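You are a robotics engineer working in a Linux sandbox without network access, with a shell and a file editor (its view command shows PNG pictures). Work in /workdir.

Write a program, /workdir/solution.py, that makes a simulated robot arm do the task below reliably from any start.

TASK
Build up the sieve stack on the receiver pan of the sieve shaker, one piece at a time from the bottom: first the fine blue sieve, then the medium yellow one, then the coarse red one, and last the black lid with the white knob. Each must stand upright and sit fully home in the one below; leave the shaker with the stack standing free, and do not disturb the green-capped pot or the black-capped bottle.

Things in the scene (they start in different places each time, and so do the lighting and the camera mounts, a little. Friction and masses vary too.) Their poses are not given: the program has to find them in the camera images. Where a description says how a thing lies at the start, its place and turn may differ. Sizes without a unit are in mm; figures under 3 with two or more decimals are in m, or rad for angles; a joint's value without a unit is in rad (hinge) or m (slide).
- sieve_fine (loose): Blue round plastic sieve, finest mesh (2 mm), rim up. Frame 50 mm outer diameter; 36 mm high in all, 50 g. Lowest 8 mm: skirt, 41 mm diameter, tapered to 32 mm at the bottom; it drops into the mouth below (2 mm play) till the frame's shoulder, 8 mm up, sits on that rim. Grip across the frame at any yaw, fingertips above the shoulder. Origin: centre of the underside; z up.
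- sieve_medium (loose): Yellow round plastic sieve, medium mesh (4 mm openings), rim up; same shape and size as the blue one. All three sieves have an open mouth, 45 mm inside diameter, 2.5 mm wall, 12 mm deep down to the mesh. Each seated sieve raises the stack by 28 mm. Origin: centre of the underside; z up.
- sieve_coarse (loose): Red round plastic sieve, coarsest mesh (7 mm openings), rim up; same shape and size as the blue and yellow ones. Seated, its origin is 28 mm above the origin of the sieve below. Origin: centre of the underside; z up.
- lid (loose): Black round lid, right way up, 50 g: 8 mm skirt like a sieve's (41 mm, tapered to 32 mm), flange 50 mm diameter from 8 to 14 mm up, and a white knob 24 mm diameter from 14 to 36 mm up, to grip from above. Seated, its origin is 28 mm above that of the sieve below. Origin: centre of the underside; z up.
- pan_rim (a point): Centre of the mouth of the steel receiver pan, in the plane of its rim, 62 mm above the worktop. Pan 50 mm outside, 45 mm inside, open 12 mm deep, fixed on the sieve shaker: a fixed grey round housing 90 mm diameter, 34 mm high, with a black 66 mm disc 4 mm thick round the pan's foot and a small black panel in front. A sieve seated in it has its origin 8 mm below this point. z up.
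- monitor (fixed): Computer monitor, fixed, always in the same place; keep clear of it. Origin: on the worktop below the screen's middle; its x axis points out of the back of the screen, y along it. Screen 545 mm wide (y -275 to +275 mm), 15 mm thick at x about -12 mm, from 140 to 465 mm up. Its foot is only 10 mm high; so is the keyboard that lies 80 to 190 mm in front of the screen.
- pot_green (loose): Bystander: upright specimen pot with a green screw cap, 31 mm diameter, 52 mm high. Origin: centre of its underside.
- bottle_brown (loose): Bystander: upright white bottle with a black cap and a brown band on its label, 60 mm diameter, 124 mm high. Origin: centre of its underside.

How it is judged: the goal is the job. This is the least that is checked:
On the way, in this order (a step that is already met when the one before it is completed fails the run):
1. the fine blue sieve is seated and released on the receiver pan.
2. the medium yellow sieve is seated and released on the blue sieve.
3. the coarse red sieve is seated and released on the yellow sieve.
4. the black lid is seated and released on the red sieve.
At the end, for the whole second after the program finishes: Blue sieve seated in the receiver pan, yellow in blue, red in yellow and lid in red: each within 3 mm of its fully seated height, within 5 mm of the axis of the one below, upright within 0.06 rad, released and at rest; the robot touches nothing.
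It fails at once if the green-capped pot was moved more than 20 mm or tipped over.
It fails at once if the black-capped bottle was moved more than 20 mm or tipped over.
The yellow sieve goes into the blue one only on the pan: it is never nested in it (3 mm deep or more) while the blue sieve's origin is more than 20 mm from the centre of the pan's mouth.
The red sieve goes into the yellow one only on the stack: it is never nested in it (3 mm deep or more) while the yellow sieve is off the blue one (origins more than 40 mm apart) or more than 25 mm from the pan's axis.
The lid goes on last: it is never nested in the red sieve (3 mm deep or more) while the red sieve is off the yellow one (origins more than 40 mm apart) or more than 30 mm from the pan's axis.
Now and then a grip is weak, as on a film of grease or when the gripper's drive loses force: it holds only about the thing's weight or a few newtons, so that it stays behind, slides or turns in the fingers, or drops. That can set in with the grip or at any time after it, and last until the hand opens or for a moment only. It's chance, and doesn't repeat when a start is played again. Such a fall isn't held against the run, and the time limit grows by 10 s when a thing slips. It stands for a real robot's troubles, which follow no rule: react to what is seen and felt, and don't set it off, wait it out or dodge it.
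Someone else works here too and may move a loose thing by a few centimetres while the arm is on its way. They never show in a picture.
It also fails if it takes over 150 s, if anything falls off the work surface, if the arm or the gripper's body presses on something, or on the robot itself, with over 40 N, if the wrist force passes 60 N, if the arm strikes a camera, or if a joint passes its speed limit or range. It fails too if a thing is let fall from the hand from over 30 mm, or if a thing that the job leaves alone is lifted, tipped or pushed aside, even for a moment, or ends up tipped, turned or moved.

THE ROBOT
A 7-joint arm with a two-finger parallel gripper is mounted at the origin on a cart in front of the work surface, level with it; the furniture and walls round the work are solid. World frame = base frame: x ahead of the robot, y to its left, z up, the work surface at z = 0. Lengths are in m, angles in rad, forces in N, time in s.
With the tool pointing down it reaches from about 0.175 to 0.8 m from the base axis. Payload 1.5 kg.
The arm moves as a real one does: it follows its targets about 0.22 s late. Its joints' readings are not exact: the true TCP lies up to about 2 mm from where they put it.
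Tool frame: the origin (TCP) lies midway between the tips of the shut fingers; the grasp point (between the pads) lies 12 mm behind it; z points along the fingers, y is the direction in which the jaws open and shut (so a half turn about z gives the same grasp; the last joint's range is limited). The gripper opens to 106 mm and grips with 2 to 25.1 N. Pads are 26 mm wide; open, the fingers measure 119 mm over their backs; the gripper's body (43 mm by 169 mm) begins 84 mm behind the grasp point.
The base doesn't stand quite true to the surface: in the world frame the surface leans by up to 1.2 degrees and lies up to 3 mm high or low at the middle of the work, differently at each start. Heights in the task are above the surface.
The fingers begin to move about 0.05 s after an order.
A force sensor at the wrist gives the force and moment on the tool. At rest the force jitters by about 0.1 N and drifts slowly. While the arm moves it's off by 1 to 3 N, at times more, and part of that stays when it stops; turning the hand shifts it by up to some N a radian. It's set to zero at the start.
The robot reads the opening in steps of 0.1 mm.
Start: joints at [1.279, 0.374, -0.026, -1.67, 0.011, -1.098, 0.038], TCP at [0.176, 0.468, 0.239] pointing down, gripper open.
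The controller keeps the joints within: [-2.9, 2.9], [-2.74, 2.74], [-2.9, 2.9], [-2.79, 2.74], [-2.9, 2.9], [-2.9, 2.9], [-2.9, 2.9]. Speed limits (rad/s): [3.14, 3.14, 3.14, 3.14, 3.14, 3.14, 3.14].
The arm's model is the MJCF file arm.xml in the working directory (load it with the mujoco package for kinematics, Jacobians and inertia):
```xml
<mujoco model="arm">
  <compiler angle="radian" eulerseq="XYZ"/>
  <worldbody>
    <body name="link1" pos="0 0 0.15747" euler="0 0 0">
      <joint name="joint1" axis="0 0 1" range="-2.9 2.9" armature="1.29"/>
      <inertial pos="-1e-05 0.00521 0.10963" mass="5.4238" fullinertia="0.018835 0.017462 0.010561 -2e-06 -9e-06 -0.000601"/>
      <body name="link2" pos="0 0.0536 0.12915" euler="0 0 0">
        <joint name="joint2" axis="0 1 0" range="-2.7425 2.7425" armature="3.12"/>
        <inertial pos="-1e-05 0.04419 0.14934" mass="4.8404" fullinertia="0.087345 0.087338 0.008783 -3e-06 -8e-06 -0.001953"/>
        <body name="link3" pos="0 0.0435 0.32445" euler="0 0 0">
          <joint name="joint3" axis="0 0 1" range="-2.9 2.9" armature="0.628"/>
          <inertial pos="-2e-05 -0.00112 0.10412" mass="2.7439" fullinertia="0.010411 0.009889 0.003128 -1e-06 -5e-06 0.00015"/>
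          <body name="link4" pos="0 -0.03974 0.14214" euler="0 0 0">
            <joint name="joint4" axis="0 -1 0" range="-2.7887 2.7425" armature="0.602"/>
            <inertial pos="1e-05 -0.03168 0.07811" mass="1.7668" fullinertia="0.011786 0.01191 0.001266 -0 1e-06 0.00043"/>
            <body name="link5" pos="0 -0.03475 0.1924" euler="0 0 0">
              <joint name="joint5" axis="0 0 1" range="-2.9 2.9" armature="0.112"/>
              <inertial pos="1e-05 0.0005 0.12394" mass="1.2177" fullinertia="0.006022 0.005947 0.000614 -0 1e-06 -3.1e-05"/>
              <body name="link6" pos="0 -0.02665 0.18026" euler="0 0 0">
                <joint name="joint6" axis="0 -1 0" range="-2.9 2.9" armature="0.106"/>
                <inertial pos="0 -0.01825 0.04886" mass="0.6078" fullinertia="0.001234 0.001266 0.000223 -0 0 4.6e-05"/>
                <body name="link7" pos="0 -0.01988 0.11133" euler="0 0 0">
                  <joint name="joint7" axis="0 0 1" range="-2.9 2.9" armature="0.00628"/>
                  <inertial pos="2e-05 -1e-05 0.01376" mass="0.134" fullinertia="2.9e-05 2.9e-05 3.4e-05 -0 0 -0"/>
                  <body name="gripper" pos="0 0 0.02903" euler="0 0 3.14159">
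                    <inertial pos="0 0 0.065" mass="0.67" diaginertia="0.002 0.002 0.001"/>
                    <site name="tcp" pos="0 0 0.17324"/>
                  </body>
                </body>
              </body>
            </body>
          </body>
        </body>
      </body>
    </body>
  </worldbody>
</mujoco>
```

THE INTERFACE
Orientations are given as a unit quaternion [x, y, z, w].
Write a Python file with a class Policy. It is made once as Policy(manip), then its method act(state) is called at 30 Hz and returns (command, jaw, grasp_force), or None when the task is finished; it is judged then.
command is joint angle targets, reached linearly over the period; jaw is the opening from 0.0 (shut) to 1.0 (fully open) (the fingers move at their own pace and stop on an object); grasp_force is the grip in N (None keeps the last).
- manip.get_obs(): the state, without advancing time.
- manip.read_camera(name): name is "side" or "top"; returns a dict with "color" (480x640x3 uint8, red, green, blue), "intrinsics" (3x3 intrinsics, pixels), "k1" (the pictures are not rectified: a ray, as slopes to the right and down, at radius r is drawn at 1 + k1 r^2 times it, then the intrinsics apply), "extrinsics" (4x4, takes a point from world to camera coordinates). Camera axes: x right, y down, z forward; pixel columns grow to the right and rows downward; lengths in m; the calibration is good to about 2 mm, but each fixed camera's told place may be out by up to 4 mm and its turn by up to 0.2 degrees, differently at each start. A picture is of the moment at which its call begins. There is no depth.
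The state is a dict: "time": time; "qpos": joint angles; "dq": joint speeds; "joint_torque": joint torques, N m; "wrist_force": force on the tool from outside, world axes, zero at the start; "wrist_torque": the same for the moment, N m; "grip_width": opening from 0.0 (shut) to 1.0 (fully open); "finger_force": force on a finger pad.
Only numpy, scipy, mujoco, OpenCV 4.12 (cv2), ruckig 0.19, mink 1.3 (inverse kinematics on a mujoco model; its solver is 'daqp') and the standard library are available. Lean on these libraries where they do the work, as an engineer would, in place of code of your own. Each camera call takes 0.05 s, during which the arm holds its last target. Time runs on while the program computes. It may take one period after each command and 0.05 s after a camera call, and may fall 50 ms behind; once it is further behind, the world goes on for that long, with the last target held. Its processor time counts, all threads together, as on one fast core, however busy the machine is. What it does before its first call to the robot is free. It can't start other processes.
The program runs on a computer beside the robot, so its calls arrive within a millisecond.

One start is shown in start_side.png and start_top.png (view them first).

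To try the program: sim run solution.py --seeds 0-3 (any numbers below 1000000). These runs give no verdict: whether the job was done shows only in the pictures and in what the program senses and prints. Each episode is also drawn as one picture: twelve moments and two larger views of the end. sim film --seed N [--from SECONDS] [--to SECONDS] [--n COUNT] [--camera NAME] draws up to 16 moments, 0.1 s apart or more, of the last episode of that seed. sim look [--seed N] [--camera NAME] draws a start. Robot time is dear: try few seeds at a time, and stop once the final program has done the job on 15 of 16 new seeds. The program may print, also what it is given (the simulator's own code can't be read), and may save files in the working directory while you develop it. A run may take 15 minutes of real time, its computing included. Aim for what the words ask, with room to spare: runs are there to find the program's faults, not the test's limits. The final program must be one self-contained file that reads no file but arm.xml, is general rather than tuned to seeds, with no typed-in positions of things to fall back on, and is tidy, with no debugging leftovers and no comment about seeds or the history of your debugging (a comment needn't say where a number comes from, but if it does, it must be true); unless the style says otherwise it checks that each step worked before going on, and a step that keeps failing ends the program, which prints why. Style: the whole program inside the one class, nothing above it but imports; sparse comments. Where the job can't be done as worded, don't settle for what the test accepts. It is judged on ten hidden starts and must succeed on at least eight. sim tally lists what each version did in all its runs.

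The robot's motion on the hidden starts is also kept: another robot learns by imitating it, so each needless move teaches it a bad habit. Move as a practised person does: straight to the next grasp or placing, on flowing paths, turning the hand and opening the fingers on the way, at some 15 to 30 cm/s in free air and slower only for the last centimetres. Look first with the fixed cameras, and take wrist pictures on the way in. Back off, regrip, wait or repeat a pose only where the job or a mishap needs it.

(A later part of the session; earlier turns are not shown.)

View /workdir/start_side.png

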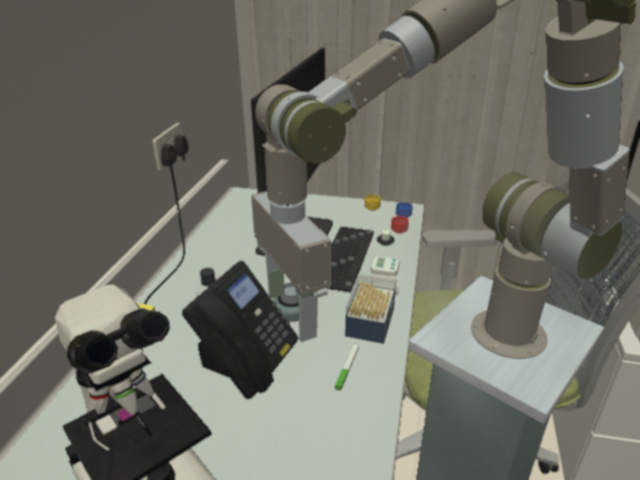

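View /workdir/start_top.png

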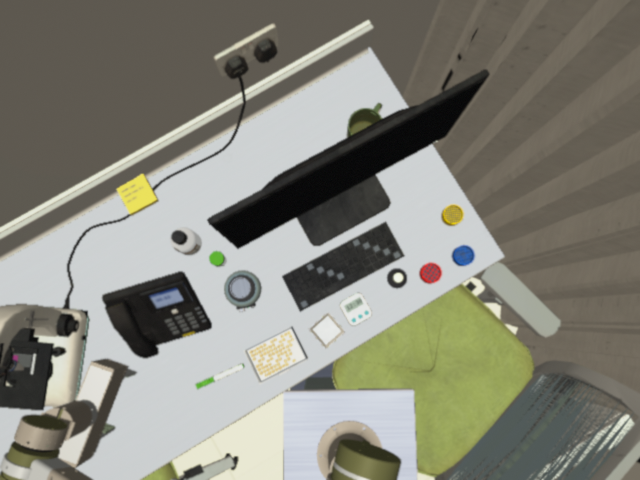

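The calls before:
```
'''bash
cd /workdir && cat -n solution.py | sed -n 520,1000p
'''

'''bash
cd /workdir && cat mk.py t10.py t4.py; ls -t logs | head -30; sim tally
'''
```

```text
   520	        pick, place, tilt, end_tilt = (np.broadcast_to(a, cost.shape)[best] for a in (pick, place, tilt, end_tilt))
   521	        if not leaning:
   522	            point[2] += .013 * abs(np.sin(tilt))
   523	        return self.Grasp(cost[best], np.r_[point, pick, tilt], width, .037 if leaning else height, spot,
   524	                          (place, end_tilt))
   525	
   526	    def travel(self, goal, hover, hang, but):
   527	        """Route to `hover` above the goal: straight in plan, and pulled taut over what stands between."""
   528	        start = self.lead
   529	        share = np.linspace(0, 1, 41)
   530	        poses = start + share[:, None] * (goal - start)
   531	        height = self.clear_height(poses, but) + hang
   532	        height[0] = max(height[0], start[2])
   533	        height[-1] = max(height[-1], goal[2] + hover)
   534	        poses[:, 2] = height
   535	        self.route = [(poses[0], .18)]
   536	        i = 0
   537	        while i < len(share) - 1:
   538	            slopes = (height[i + 1:] - height[i]) / (share[i + 1:] - share[i])
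   539	            i += 1 + np.flatnonzero(slopes > slopes.max() - 1e-6)[-1]
   540	            self.route.append((poses[i], self.CRUISE))
   541	        self.route.append((self.raised(goal, hover), .2))
   542	
   543	    # ---------------------------------------------------------------- motion
   544	    # A pose is the grasp point, the heading of the jaw axis and the hand's tilt about that axis.
   545	
   546	    @staticmethod
   547	    def axes_of(yaw, tilt):
   548	        yaw, tilt = np.broadcast_arrays(yaw, tilt)
   549	        jaw = np.stack([np.cos(yaw), np.sin(yaw), 0 * yaw], -1)
   550	        across = np.stack([-np.sin(yaw), np.cos(yaw), 0 * yaw], -1)
   551	        along = np.sin(tilt)[..., None] * across - np.cos(tilt)[..., None] * np.array([0, 0, 1])
   552	        return np.stack([np.cross(jaw, along), jaw, along], -1)
   553	
   554	    @staticmethod
   555	    def raised(pose, height):
   556	        return pose + [0, 0, height, 0, 0]
   557	
   558	    def point(self):
   559	        return self.hand(self.state["qpos"])[0]
   560	
   561	    def point_pose(self):
   562	        return np.r_[self.point(), self.pose[3:]]
   563	
   564	    def halt(self, pose):
   565	        self.route = []
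   566	        self.lead = np.array(pose)
   567	        self.pose = np.array(pose)
   568	        self.trail = np.tile(pose, (len(self.BLEND), 1))
   569	
   570	    def nudge(self, goal, change):
   571	        change = np.r_[change, 0, 0]
   572	        self.lead = self.lead + change
   573	        self.route = [(pose + change, speed) for pose, speed in self.route]
   574	        return goal + change
   575	
   576	    def tick(self):
   577	        """One control period: a lead point runs along the route and is smoothed into the target."""
   578	        if self.state["time"] > 145:
   579	            raise self.Stop("out of time")
   580	        time = self.PERIOD
   581	        while self.route and time > 0:
   582	            goal, speed = self.route[0]
   583	            step = goal - self.lead
   584	            needed = max(np.linalg.norm(step[:3]) / speed, abs(step[3]) / 1.3 + abs(step[4]) / .7, 1e-9)
   585	            self.lead = self.lead + step * min(time / needed, 1)
   586	            if needed <= time:
   587	                self.route.pop(0)
   588	            time -= needed
   589	        self.trail = np.vstack([self.trail[1:], self.lead])
   590	        self.pose = self.BLEND @ self.trail
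   591	        axes = self.axes_of(self.pose[3], self.pose[4])
   592	        self.tool_task.set_target(mink.SE3.from_rotation_and_translation(
   593	            mink.SO3.from_matrix(axes), self.pose[:3] + self.BEHIND * axes[:, 2]))
   594	        for _ in range(2):
   595	            rate = mink.solve_ik(self.arm, [self.tool_task, self.posture_task], 1, "daqp", 1e-5, limits=self.limits)
   596	            self.arm.integrate_inplace(rate / max(np.abs(rate).max() / .038, 1), 1)
   597	        grip = self.TIGHT_GRIP if self.held and self.held["weak"] else self.GRIP
   598	        yield self.arm.q, self.gap / self.OPEN, grip
   599	        if self.held and self.weak_grip():
   600	            self.held["weak"] = True
   601	
   602	    def wait(self, seconds):
   603	        for _ in range(round(seconds / self.PERIOD)):
   604	            yield from self.tick()
   605	
   606	    def settle(self):
   607	        while self.route or np.abs(self.pose - self.lead).max() > 1e-6:
   608	            yield from self.tick()
   609	        yield from self.wait(.25)
   610	
   611	    def approach(self, goal, height, distance):
   612	        """Go on until the hand is `distance` short of the goal in plan or, if that is 0, `height`
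   613	        above it. Stops short and returns False on a knock or if the piece falls."""
   614	        rest = self.state["wrist_force"]
   615	        while self.route:
   616	            away = self.point() - goal[:3]
   617	            descending = np.abs(self.lead - goal)[[0, 1, 3, 4]].max() < 1e-4 and self.lead[2] <= self.pose[2]
   618	            if np.linalg.norm(away[:2]) < max(distance, .015) and (distance or descending and away[2] < height):
   619	                break
   620	            yield from self.tick()
   621	            if self.dropped():
   622	                self.route = []
   623	                if self.lead[2] < self.pose[2] - .003:
   624	                    self.halt(self.pose)
   625	                return False
   626	            if np.linalg.norm(self.state["wrist_force"] - rest) > 16:
   627	                self.halt(self.raised(self.point_pose(), .005))
   628	                return False
   629	        return True
   630	
   631	    # ---------------------------------------------------------------- geometry
   632	
   633	    def hand(self, qpos):
   634	        """Grasp point and tool axes; leaves self.data posed at qpos."""
   635	        self.data.qpos[:] = qpos
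   636	        mujoco.mj_kinematics(self.model, self.data)
   637	        axes = self.data.site_xmat[0].reshape(3, 3).copy()
   638	        return self.data.site_xpos[0] - self.BEHIND * axes[:, 2], axes
   639	
   640	    @staticmethod
   641	    def solid(circles, origin, axis):
   642	        axis = axis / np.linalg.norm(axis)
   643	        u = np.cross(axis, np.eye(3)[np.abs(axis).argmin()])
   644	        u /= np.linalg.norm(u)
   645	        angle = np.linspace(0, 2 * np.pi, 32, endpoint=False)[:, None]
   646	        ring = np.cos(angle) * u + np.sin(angle) * np.cross(axis, u)
   647	        return np.vstack([origin + r * ring + h * axis for r, h in circles])
   648	
   649	    def solids(self, name, origin, axis, above=0):
   650	        parts = [[(r, h) for r, h in part if h >= above] for part in self.SHAPES[name]]
   651	        return [self.solid(part, origin, axis) for part in parts if part]
   652	
   653	    def robot_solids(self, state):
   654	        """The gripper's body and two fingers, and the arm's links."""
   655	        point, axes = self.hand(state["qpos"])
   656	        gap = state["grip_width"] * self.OPEN / 2
   657	        corners = np.array([(a, b, c) for a in (0, 1) for b in (0, 1) for c in (0, 1)])
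   658	        boxes = [((-.0215, -.0845, -.161), (.0215, .0845, -.09)),
   659	                 ((-.013, gap, -.09), (.013, gap + .0065, self.BEHIND)),
   660	                 ((-.013, -gap - .0065, -.09), (.013, -gap, self.BEHIND))]
   661	        gripper = [point + np.where(corners, hi, lo) @ axes.T for lo, hi in boxes]
   662	        links = []
   663	        for name, a, b, radius in self.LINKS:
   664	            body = self.data.body(name)
   665	            a, b = body.xpos + np.array([a, b]) @ body.xmat.reshape(3, 3).T
   666	            links.append(self.solid([(radius, 0), (radius, np.linalg.norm(b - a))], a, b - a))
   667	        return gripper, links
   668	
   669	    def worktop(self, xy):
   670	        height, slope_x, slope_y = self.x[12:15]
   671	        return height + slope_x * (xy[0] - .45) + slope_y * xy[1]
   672	
   673	    def upright(self):
   674	        return np.r_[-self.x[13:15], 1]
   675	
   676	    def place_of(self, name):
   677	        xy = self.x[self.SLOT[name]:][:2]
   678	        return np.r_[xy, self.worktop(xy)]
   679	
   680	    def pose_of(self, name):
   681	        return self.astray.get(name) or (self.place_of(name), self.upright())
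   682	
   683	    def seat(self, level):
   684	        return self.place_of("shaker") + (.054 + .028 * level) * self.upright()
   685	
   686	    # ---------------------------------------------------------------- estimation
   687	
   688	    def fuse(self, shot, point, fit, name=None, gate=20):
   689	        """Kalman update from one sighting, of the hand if there is no name."""
   690	        rates = self.pixel_rates(shot, point)
   691	        jacobian = np.zeros((2, len(self.x)))
   692	        slot = self.SLOT[shot["name"]]
   693	        jacobian[:, slot:slot + 6] = np.c_[rates, np.cross(point - shot["eye"], rates)]
   694	        if name:
   695	            jacobian[:, 12:15] = np.outer(rates[:, 2], [1, point[0] - .45, point[1]])
   696	            jacobian[:, self.SLOT[name]:self.SLOT[name] + 2] = rates[:, :2]
   697	        spread = jacobian @ self.cov @ jacobian.T + self.noise(fit)
   698	        if fit.shift @ np.linalg.solve(spread, fit.shift) > gate:
   699	            return False
   700	        gain = np.linalg.solve(spread, jacobian @ self.cov).T
   701	        self.x += gain @ fit.shift
   702	        self.cov -= gain @ spread @ gain.T
   703	        return True
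   704	
   705	    @staticmethod
   706	    def noise(fit):
   707	        return .25 * np.linalg.inv(fit.info + 1e-3 * np.eye(2)) + .3 ** 2 * np.eye(2)
   708	
   709	    def reset(self, name, xy, free, spread):
   710	        """Replace a thing's position in the directions that the projector `free` spans."""
   711	        slot = slice(self.SLOT[name], self.SLOT[name] + 2)
   712	        self.x[slot] += free @ (xy - self.x[slot])
   713	        keep = np.eye(len(self.x))
   714	        keep[slot, slot] -= free
   715	        self.cov = keep @ self.cov @ keep.T
   716	        self.cov[slot, slot] += spread ** 2 * free
   717	
   718	    def forget(self, name, xy):
   719	        self.reset(name, xy, np.eye(2), .05)
   720	
   721	    def centre_between_jaws(self, name, point, jaw):
   722	        self.reset(name, point[:2], np.outer(jaw[:2], jaw[:2]), .0005)
   723	
   724	    def look(self, name):
   725	        """Check on the piece to be picked, and follow it if it was moved. False if it is gone."""
   726	        side = self.shoot("side")
   727	        self.sight_hand(side)
   728	        if name in self.astray:
   729	            fit = self.sight(side, name, *self.astray[name], 10)
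   730	            return not (fit and fit.share > .6 and np.linalg.norm(fit.shift) > 3)
   731	        seen = self.track(side, name, 3, gate=10)
   732	        if seen:
   733	            return True
   734	        moved = self.search(side, name)
   735	        top = self.shoot("top")
   736	        found = self.track(top, name, 3) or (not moved and self.search(top, name))
   737	        return moved or found or seen is None
   738	
   739	    def track(self, shot, name, reach, gate=20):
   740	        """Refine a standing thing's place. True if it is seen, False if not, None if it is hidden."""
   741	        fit = self.sight(shot, name, self.place_of(name), self.upright(), reach)
   742	        return fit and bool(fit.share > .65) and self.fuse(shot, self.place_of(name), fit, name, gate)
   743	
   744	    def search(self, shot, name):
   745	        """Look for a piece standing within some centimetres of where it was."""
   746	        place = self.place_of(name)
   747	        fit = self.sight(shot, name, place, self.upright(), 26)
   748	        if not fit or fit.share < .7 or np.linalg.eigvalsh(fit.info)[0] < 2:
   749	            return False
   750	        before = self.x.copy(), self.cov.copy()
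   751	        self.forget(name, place[:2] + np.linalg.solve(self.pixel_rates(shot, place)[:, :2], fit.shift))
   752	        if self.track(shot, name, 3):
   753	            return True
   754	        self.x, self.cov = before
   755	        return False
   756	
   757	    def stands_square(self, shot, name):
   758	        fit = self.sight(shot, name, self.place_of(name), self.upright(), 2)
   759	        return fit is not None and fit.share > .85 and np.linalg.norm(fit.shift) < 1.5
   760	
   761	    def sight_hand(self, shot):
   762	        """Correct the camera's pose from where it sees the gripper."""
   763	        side = shot["name"] == "side"
   764	        top_face = [shot["gripper"][0][::2]] if side else []
   765	        fit = self.match(shot, top_face + shot["gripper"], None, self.cover(shot, shot["links"]), 6, 2)
   766	        if fit and fit.share > .55:
   767	            self.fuse(shot, np.vstack(shot["gripper"]).mean(0), fit)
   768	
   769	    def sight_held(self, shot, name):
   770	        """Update how the piece lies between the fingers. Returns the angle by which it has turned."""
   771	        point, axes = shot["hand"]
   772	
   773	        def attempt(angle):
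   774	            turn = Rotation.from_rotvec([0, angle, 0]).as_matrix()
   775	            origin, axis = turn @ self.held["origin"], turn @ self.held["axis"]
   776	            fit = self.sight(shot, name, point + axes @ origin, axes @ axis, 9)
   777	            return fit.snug if fit else 0, angle, origin, axis, fit
   778	
   779	        best = attempt(0)
   780	        if best[0] < .6 and name != "lid":
   781	            turned = max(map(attempt, (-.6, -.45, -.3, -.15, .15, .3, .45, .6)), key=lambda trial: trial[0])
   782	            if turned[0] > max(best[0] + .15, .65):
   783	                best = turned
   784	        _, angle, origin, axis, fit = best
   785	        if not fit or fit.share < .7:
   786	            return 0
   787	        rates = self.pixel_rates(shot, point + axes @ origin) @ axes[:, ::2]
   788	        prior = np.diag(np.square([.001, .001] if np.linalg.norm(fit.shift) < 1.3 else [.003, .01]))
   789	        origin[::2] += prior @ rates.T @ np.linalg.solve(rates @ prior @ rates.T + self.noise(fit), fit.shift)
   790	        self.held.update(origin=origin, axis=axis)
   791	        return -angle
   792	
   793	    def seen_seated(self, shot, level, share=.6):
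   794	        """Whether a level's piece is seen in its seat; None if the view is blocked."""
   795	        name, seat = self.ORDER[level], self.seat(level)
   796	        scale = np.linalg.norm(self.pixel_rates(shot, seat)[0])
   797	        # Against a dark background only the lid's knob shows.
   798	        fits = [self.sight(shot, name, seat, self.upright(), 4, above)
   799	                for above in ((.008, .02) if name == "lid" else (.008,))]
   800	        verdicts = [fit.share > share and np.all(np.abs(fit.shift) < scale * np.array([.006, .004]))
   801	                    for fit in fits if fit]
   802	        return any(verdicts) if verdicts else None
   803	
   804	    def locate(self, shots, name):
   805	        """Origin and axis of a piece in any attitude, from both pictures; None if it is not found."""
   806	        middle = .014 if name == "lid" else .02
   807	
   808	        def direction(lean, heading):
   809	            return np.array([np.sin(lean) * np.cos(heading), np.sin(lean) * np.sin(heading), np.cos(lean)])
   810	
   811	        def attempt(centre, axis, reach):
   812	            fits = [self.sight(shot, name, centre - middle * axis, axis, reach) for shot in shots]
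   813	            if not all(fits):
   814	                return 0, centre, axis
   815	            rates = np.vstack([self.pixel_rates(shot, centre) for shot in shots])
   816	            shifts = np.concatenate([fit.shift for fit in fits])
   817	            step = np.linalg.lstsq(rates, shifts, rcond=None)[0]
   818	            score = np.mean([fit.snug for fit in fits]) - .1 * np.linalg.norm(rates @ step - shifts)
   819	            # Upright and upside down look much alike; upright is the likelier.
   820	            return (score - .06 * (axis[2] < -.9)) * supported(centre + step, axis), centre + step, axis
   821	
   822	        def supported(centre, axis):
   823	            lowest, seat = np.vstack(self.solids(name, centre - middle * axis, axis))[:, 2].min(), self.seat(self.level)
   824	            if np.linalg.norm((centre - seat)[:2]) < .04:
   825	                return seat[2] - .008 < lowest < seat[2] + .015
   826	            return -.006 < lowest - self.worktop(centre) < .06
   827	
   828	        places = self.peaks(self.likeness(shots[0], name))[:1]
   829	        if name == "lid":
   830	            places += self.peaks(self.novelty(shots[0]))[:2]
   831	        starts = [np.r_[xy, self.worktop(xy) + .025] for xy in places] + [self.seat(self.level) + middle * self.UP]
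   832	        axes = [self.UP, -self.UP] + [direction(lean, heading) for lean in (.5, 2.1 if name == "lid" else np.pi / 2)
   833	                                      for heading in np.arange(0, 2 * np.pi, np.pi / 5)]
   834	        trials = sorted((attempt(start, axis, 9) for start in starts for axis in axes), key=lambda trial: -trial[0])[:3]
   835	        for i, best in enumerate(trials):
   836	            for angle in (.2, .2, .1, .05):
   837	                tips = self.solid([(np.tan(angle), 1)], 0, best[2])[::8] * np.cos(angle)
   838	                best = max([best] + [attempt(best[1], tip, 2) for tip in tips], key=lambda trial: trial[0])
   839	            trials[i] = best
   840	        score, centre, axis = max(trials, key=lambda trial: trial[0])
   841	        return (centre - middle * axis, axis) if score > .35 else None
   842	
   843	    # ---------------------------------------------------------------- vision
   844	
   845	    def shoot(self, camera):
   846	        state = self.manip.get_obs()
   847	        shot = dict(self.manip.read_camera(camera), name=camera, hand=self.hand(state["qpos"]))
   848	        shot["eye"] = -shot["extrinsics"][:3, :3].T @ shot["extrinsics"][:3, 3]
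   849	        (body, *fingers), shot["links"] = self.robot_solids(state)
   850	        shot["gripper"] = [body] + sorted(fingers, key=lambda finger: np.linalg.norm(finger.mean(0) - shot["eye"]))
   851	        return shot
   852	
   853	    def project(self, shot, points):
   854	        error = self.x[self.SLOT[shot["name"]]:][:6]
   855	        turn = shot["extrinsics"][:3, :3] @ Rotation.from_rotvec(error[3:]).as_matrix()
   856	        local = (points + error[:3] - shot["eye"]) @ turn.T
   857	        slope = local[..., :2] / np.maximum(local[..., 2:], .05)
   858	        slope = slope * (1 + shot["k1"] * np.minimum((slope ** 2).sum(-1, keepdims=True), 1))
   859	        return slope * np.diag(shot["intrinsics"])[:2] + shot["intrinsics"][:2, 2]
   860	
   861	    def pixel_rates(self, shot, point):
   862	        pixels = self.project(shot, point + np.vstack([np.zeros(3), 1e-4 * np.eye(3)]))
   863	        return (pixels[1:] - pixels[0]).T / 1e-4
   864	
   865	    def hull(self, shot, solid):
   866	        return cv2.convexHull(self.project(shot, solid).astype(np.float32))[:, 0]
   867	
   868	    def cover(self, shot, solids):
   869	        mask = np.zeros(shot["color"].shape[:2], np.uint8)
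   870	        for solid in solids:
   871	            cv2.fillConvexPoly(mask, np.round(self.hull(shot, solid) * 8).astype(np.int32), 1, shift=3)
   872	        return cv2.dilate(mask, np.ones((3, 3), np.uint8))
   873	
   874	    def sight(self, shot, name, origin, axis, reach, above=0):
   875	        """Match a thing's outline, leaving out what the robot and the other things hide."""
   876	        towards = shot["eye"] - origin
   877	        towards /= np.linalg.norm(towards)
   878	
   879	        def in_front(solid):
   880	            offset = (solid.mean(0) - origin)[:2]
   881	            return (offset @ towards[:2] > -.01 * np.linalg.norm(towards[:2])
   882	                    and (solid[:, 2].max() > origin[2] + .012 or np.linalg.norm(offset) > .03))
   883	
   884	        fixtures = [solid for fixture in ("pan", "shaker") if fixture != name
   885	                    for solid in self.solids(fixture, self.place_of("shaker"), self.upright())]
   886	        pieces = []
   887	        for level, other in enumerate(self.ORDER):
   888	            if other != name and not (self.held and level == self.level):
   889	                pose = (self.seat(level), self.upright()) if level < self.level else self.pose_of(other)
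   890	                pieces += self.solids(other, *pose)
   891	        front = list(filter(in_front, shot["gripper"][1:] + fixtures + pieces))
   892	        hidden = self.cover(shot, shot["gripper"][:1] + shot["links"] + front + (pieces if reach > 20 else []))
   893	        solids, channels = self.solids(name, origin, axis, above), self.CHANNELS[name]
   894	        if name == "lid" and axis @ towards < .2:
   895	            solids, channels = solids[1:], channels[1:]
   896	        fit = self.match(shot, solids, channels, hidden, reach)
   897	        if fit and name in self.ORDER:
   898	            inside = np.zeros_like(hidden)
   899	            cv2.fillConvexPoly(inside, np.round(self.hull(shot, solids[-1]) + fit.shift).astype(np.int32), 1)
   900	            if not self.has_colour(shot["color"][None, inside > hidden], name):
   901	                return fit._replace(share=0, snug=0)
   902	        return fit
   903	
   904	    def has_colour(self, pixels, name):
   905	        if not pixels.size:
   906	            return False
   907	        if name == "lid":
   908	            return sum(self.tint(pixels, other).mean() for other in self.HUES) < .35
   909	        return self.tint(pixels, name).mean() > .3
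   910	
   911	    def outline(self, shot, solids, spacing):
   912	        """Points and inward normals of the parts' outlines; earlier parts hide later ones."""
   913	        points, normals, parts, hulls = [], [], [], []
   914	        for part, solid in enumerate(solids):
   915	            hull = self.hull(shot, solid).astype(float)
   916	            sides = np.roll(hull, -1, 0) - hull
   917	            length = np.linalg.norm(sides, axis=1) + 1e-9
   918	            inward = np.c_[-sides[:, 1], sides[:, 0]] / length[:, None]
   919	            ends = np.cumsum(length)
   920	            along = np.arange(spacing / 2, ends[-1], spacing)
   921	            side = np.searchsorted(ends, along)
   922	            p = hull[side] + sides[side] * (1 - (ends[side] - along) / length[side])[:, None]
   923	            keep = np.ones(len(p), bool)
   924	            for corners, directions in hulls:
   925	                keep &= ((p[:, None] - corners) * directions).sum(-1).min(1) < -1.2
   926	            hulls.append((hull, inward))
   927	            points.append(p[keep])
   928	            normals.append(inward[side][keep])
   929	            parts.append(np.full(keep.sum(), part))
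   930	        return np.vstack(points), np.vstack(normals), np.concatenate(parts)
   931	
   932	    def match(self, shot, solids, channels, hidden, reach, spacing=1.2):
   933	        """Slide an outline over the picture, up to `reach` pixels. None if too little of it is visible."""
   934	        points, normals, parts = self.outline(shot, solids, spacing)
   935	        low = np.floor(points.min(0)).astype(int) - reach - 6
   936	        size = tuple(np.ceil(points.max(0)).astype(int) + reach + 7 - low)
   937	        crop = np.float32([[1, 0, -low[0]], [0, 1, -low[1]]])
   938	        image = cv2.warpAffine(shot["color"], crop, size, flags=cv2.INTER_NEAREST).astype(np.float32)
   939	        image = (image / self.white) ** 2.2 * 200  # blurred edges keep their place only in linear light
   940	        seen = cv2.warpAffine(1 - hidden, crop, size, flags=cv2.INTER_NEAREST)
   941	        slopes = [cv2.Sobel(image, cv2.CV_32F, *d, scale=1 / 8) for d in ((1, 0), (0, 1))]
   942	        points = points - low
   943	
   944	        def strength(where, interpolation):
   945	            u, v = where.astype(np.float32).transpose(2, 0, 1).copy()
   946	            gx, gy = (cv2.remap(slope, u, v, interpolation) for slope in slopes)
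   947	            rise = gx * normals[:, :1, None] + gy * normals[:, 1:, None]
   948	            visible = cv2.remap(seen, u, v, cv2.INTER_NEAREST)
   949	            if channels is None:
   950	                return np.abs(rise).mean(-1), visible
   951	            return np.maximum(np.einsum("ijk,ik->ij", rise, np.array(channels, float)[parts]), 0), visible
   952	
   953	        steps = np.arange(-reach, reach + 1)
   954	        shifts = np.stack(np.meshgrid(steps, steps), -1).reshape(-1, 2)
   955	        edge, visible = strength(points[:, None] + shifts, cv2.INTER_NEAREST)
   956	        score = (edge / (edge + 12) * visible).sum(0) / (visible.sum(0) + .3 * len(points))
   957	        shift = shifts[score.argmax()].astype(float)
   958	        across = np.linspace(-1.5, 1.5, 7)
   959	        rows = np.arange(len(points))
   960	        for _ in range(3):
   961	            edge, visible = strength((points + shift)[:, None] + across[:, None] * normals[:, None], cv2.INTER_CUBIC)
   962	            peak = edge.argmax(1)
   963	            inner = np.clip(peak, 1, 5)
   964	            a, b, c = (edge[rows, inner + k] for k in (-1, 0, 1))
   965	            visible = visible[:, 3] > 0
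   966	            good = visible & (peak == inner) & (b > 3)
   967	            miss = np.where(good, across[inner] + .25 * (c - a) / np.maximum(2 * b - a - c, 1e-6), 0)
   968	            weight = good * np.minimum(b / 12, 1) / (1 + (miss / .5) ** 2)
   969	            info = (normals.T * weight) @ normals
   970	            shift += np.linalg.solve(info + .1 * np.eye(2), normals.T @ (weight * miss))
   971	        if visible.sum() < max(12, .2 * len(points)):
   972	            return None
   973	        return self.Fit(shift, info, (good & (np.abs(miss) < .8)).sum() / visible.sum(),
   974	                        (good / (1 + (miss / .4) ** 2)).sum() / visible.sum())
   975	
   976	    def plan_view(self, shot, height):
   977	        points = np.dstack([self.grid, np.full(self.grid.shape[:2], height)])
   978	        return cv2.remap(shot["color"], self.project(shot, points).astype(np.float32), None, cv2.INTER_LINEAR)
   979	
   980	    def plan_grey(self, shot, height):
   981	        return cv2.cvtColor(self.plan_view(shot, height), cv2.COLOR_RGB2GRAY) / self.white
   982	
   983	    def ring_mean(self, image, inner, outer):
   984	        steps = np.arange(-int(outer / self.CELL), int(outer / self.CELL) + 1) * self.CELL
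   985	        radius = np.hypot(*np.meshgrid(steps, steps))
   986	        kernel = ((radius >= inner) & (radius <= outer)).astype(np.float32)
   987	        return cv2.filter2D(image.astype(np.float32), -1, kernel / kernel.sum())
   988	
   989	    def tint(self, image, name):
   990	        hue, saturation, value = np.moveaxis(cv2.cvtColor(image, cv2.COLOR_RGB2HSV), -1, 0)
   991	        return (np.abs((hue - (self.HUES[name] - 90.)) % 180 - 90) < 9) & (saturation > 80) & (value > 50)
   992	
   993	    def likeness(self, shot, name):
   994	        """Map of how much each place in the top picture looks like a thing."""
   995	        ring = self.ring_mean
   996	        if name == "lid":
   997	            knob, flange = self.plan_grey(shot, .036) > .7, self.plan_grey(shot, .014) < .55
   998	            score = ring(knob, 0, .008) * ring(flange, .016, .022) * (1.3 - ring(flange, .029, .034))
   999	        elif name == "shaker":
  1000	            pan, disc = self.plan_grey(shot, .062), self.plan_grey(shot, .036)
```

```text
import sys
src=open(sys.argv[1]).read()
src+='''

import pickle, os, time as _t
_P = Policy
class _M:
    def __init__(s, m): s.m = m; s.shots = []
    def get_obs(s):
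        s.o = s.m.get_obs(); return s.o
    def read_camera(s, n):
        r = s.m.read_camera(n); s.shots.append((n, s.o, r)); return r
class Policy(_P):
    _n = 0; _until = -1; _when = None; _plan = None
    _cmin = 1; _cmax = 0
    def has_colour(s, px, name):
        r = _P.has_colour(s, px, name)
        if px.size and name != "lid" and not s.astray and .15 < s.tint(px, name).mean() < .5 and s.route: print("   tint", name, s.tint(px, name).mean())
        return r
    def press(s, goal):
        r = yield from _P.press(s, goal)
        print("   %.2f touch" % s.state["time"], s.point() - goal[:3], r); return r
    def _sabotage(s, st, r):
        if not DROP or r is None: return r
        if s._plan is None:
            s._rng = np.random.default_rng(int(abs(s._m.shots[0][2]["extrinsics"][0, 3]) * 1e6) + DROP)
            s._plan = set(s._rng.choice(4, 2, replace=False).tolist())
        if s.held and s.level in s._plan and s._when is None:
            s._when = st["time"] + s._rng.uniform(.2, .9 + np.linalg.norm(s.seat(s.level) - s.point()) / .28); s._plan.discard(s.level)
        if s._when is not None and st["time"] > s._when:
            s._when = None; s._until = st["time"] + .13; print("   %.2f TEST DROP" % st["time"], s.point())
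        if st["time"] < s._until and s.held: return r[0], (s.grasp.width + .003) / .106, r[2]
        return r
    def __init__(s, m):
        s._m = _M(m); s._log = []
        np.set_printoptions(precision=4, suppress=True, linewidth=200, legacy="1.25")
        _P.__init__(s, s._m)
    def act(s, st):
        t = _t.process_time(); r = None
        if s.held and abs(st["finger_force"] - getattr(s, "_f", 15)) > 2.5:
            s._f = st["finger_force"]; print("   %.2f pad %.1f w %.1f" % (st["time"], s._f, st["grip_width"] * 106), s.point())
        try:
            r = _P.act(s, st)
            r = s._sabotage(st, r)
        finally:
            s._log.append((st, r, getattr(s, "pose", None), _t.process_time() - t))
            if r is None or st["time"] > 140:
                os.makedirs("logs", exist_ok=True)
                n = "%.5f" % abs(s._m.shots[0][2]["extrinsics"][0, 3])
                pickle.dump((s._log, s._m.shots[:60], s.x), open(f"logs/{n}.pkl", "wb")); print("log", n); r = None
        return r
'''
open('dev.py','w').write(src+'\nDROP = %s\n'%(sys.argv[2] if len(sys.argv)>2 else 0))
from t4 import *
import glob,os
def tilt(p,s,level):
    n=p.ORDER[level];p.level=level+1;seat=p.seat(level);v=(s['eye']-seat);v[2]=0;v/=np.linalg.norm(v);u=np.cross([0,0,1],v);o=[]
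    for d in (v,u):
        row=[]
        for a in (-.2,-.1,0,.1,.2):
            ax=p.upright()+np.tan(a)*d;ax/=np.linalg.norm(ax)
            f=p.sight(s,n,seat+.02*(p.upright()-ax),ax,4,.008);row.append(f.snug if f else -1)
            if a==0: f0=f
        o.append(np.round(row,2))
    return '%-6s'%n,o,f0 and (f0.shift.round(1),round(float(f0.share),2))
for nm,L in(('0.08286',((39.9,2),(41.5,2),(42.3,2),(43.3,2),(45.8,2),(47.9,3),(49,3),(59.8,3))),('0.08184',((27.5,0),(28,0),(32.2,1),(34.9,1),(36.5,1),(39.8,1),(41.3,2),(43.5,2),(47.6,2),(49.9,3)))):
    p,S,log=shots(nm,'solution');p.astray={}
    for t,l in L:
        s=min([s for s in S if s['name']=='side'],key=lambda s:abs(s['obs']['time']-t));print(nm,'%.1f'%s['obs']['time'],*tilt(p,s,l))
print('normal')
for nm in ('0.07290','0.05863','0.06341','0.04597','0.07428','0.07372','0.07853'):
    p,S,log=shots(nm,'solution')
    if nm=='0.05863': continue
    # release times
    lv=0;prev=None
    rel=[]
    for a,b in zip(log,log[1:]):
        if a[0]['finger_force']>3 and b[0]['finger_force']<3 and np.linalg.norm(p.hand(b[0]['qpos'])[0][:2]-p.seat(0)[:2])<.01: rel.append(b[0]['time'])
    for l,t in enumerate(rel[:4]):
        for s in [s for s in S if s['name']=='side' and s['obs']['time']>t and (l==3 or s['obs']['time']<rel[l+1]-2)][:3]: print(nm,'%.1f'%s['obs']['time'],*tilt(p,s,l))
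from util import *
from t2 import tile
import importlib,sys
def shots(name,mod='exp'):
    log,sh,x=pickle.load(open(f'logs/{name}.pkl','rb'))
    class F:
        def get_obs(s): return s.o
        def read_camera(s,n): return s.r
    f=F();p=importlib.import_module(mod).Policy(f);p.x=x.copy();out=[]
    for n,o,r in sh:
        f.o,f.r=o,r;out.append(dict(p.shoot(n),obs=o))
    p.paper=p.white=float(np.percentile(cv2.cvtColor(p.plan_view(out[0],0),cv2.COLOR_RGB2GRAY),80))
    return p,out,log
if __name__=='__main__':
    p,S,log=shots('0.07655')
    T=[tile(p,s,s['gripper'],0,48,4) for s in S[2:26]]
    T=T[0::2]+T[1::2]
    cv2.imwrite('m.png',np.vstack([np.hstack(T[i*6:i*6+6]) for i in range(4)]))
    t=np.array([l[0]['time'] for l in log[:-1]]);P=np.array([p.hand(l[0]['qpos'])[0] for l in log[:-1]]);C=np.array([l[2][:3] for l in log[:-1]])
    for i in list(range(0,56))+list(range(150,215,1))+list(range(255,340)):
        l=log[i][0];print('%.2f'%t[i],(C[i]*1000).round(1),(P[i]*1000).round(1),'v %.0f'%(np.linalg.norm(P[i]-P[i-1])/(t[i]-t[i-1])*1000),l['wrist_force'].round(1),'%.1f %.1f'%(l['grip_width']*106,l['finger_force']),'%.0f'%(log[i][3]*1000))
0.08286.pkl
0.08184.pkl
0.07853.pkl
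0.07580.pkl
0.06980.pkl
0.06810.pkl
0.07552.pkl
0.05863.pkl
0.04658.pkl
0.04854.pkl
0.04597.pkl
0.06341.pkl
0.07290.pkl
0.07372.pkl
0.07428.pkl
0.08063.pkl
0.06791.pkl
0.07655.pkl
version 1, probe.py: 2 runs, on seeds 0-1; peak wrist force 0 N, highest fall 0 mm, largest shift of a thing to be left alone 0 mm
version 2, probe.py: 16 runs, on seeds 0-15; peak wrist force 0 N, highest fall 0 mm, largest shift of a thing to be left alone 0 mm
version 3, dev.py: 2 runs, on seeds 0-1; peak wrist force 26 N, highest fall 0 mm, largest shift of a thing to be left alone 0 mm
version 4, dev.py: 3 runs, on seeds 2-4; peak wrist force 9 N, highest fall 0 mm, largest shift of a thing to be left alone 0 mm
version 5, dev.py: 8 runs, on seeds 5-12; peak wrist force 11 N, highest fall 0 mm, largest shift of a thing to be left alone 0 mm
version 6, dev.py: 4 runs, on seeds 6-9; peak wrist force 0 N, highest fall 0 mm, largest shift of a thing to be left alone 0 mm
version 7, dev.py: 4 runs, on seeds 6-9; peak wrist force 8 N, highest fall 117 mm, largest shift of a thing to be left alone 0 mm
version 8, dev.py: 4 runs, on seeds 6,8-10; peak wrist force 22 N, highest fall 781 mm, largest shift of a thing to be left alone 0 mm
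version 9, dev.py: 1 runs, on seeds 8; peak wrist force 7 N, highest fall 118 mm, largest shift of a thing to be left alone 0 mm
version 10, dev.py: 4 runs, on seeds 13-16; peak wrist force 63 N, highest fall 69 mm, largest shift of a thing to be left alone 0 mm
version 11, dev.py: 3 runs, on seeds 13-14,17; peak wrist force 9 N, highest fall 46 mm, largest shift of a thing to be left alone 0 mm
The program as it stands hasn't run.
```

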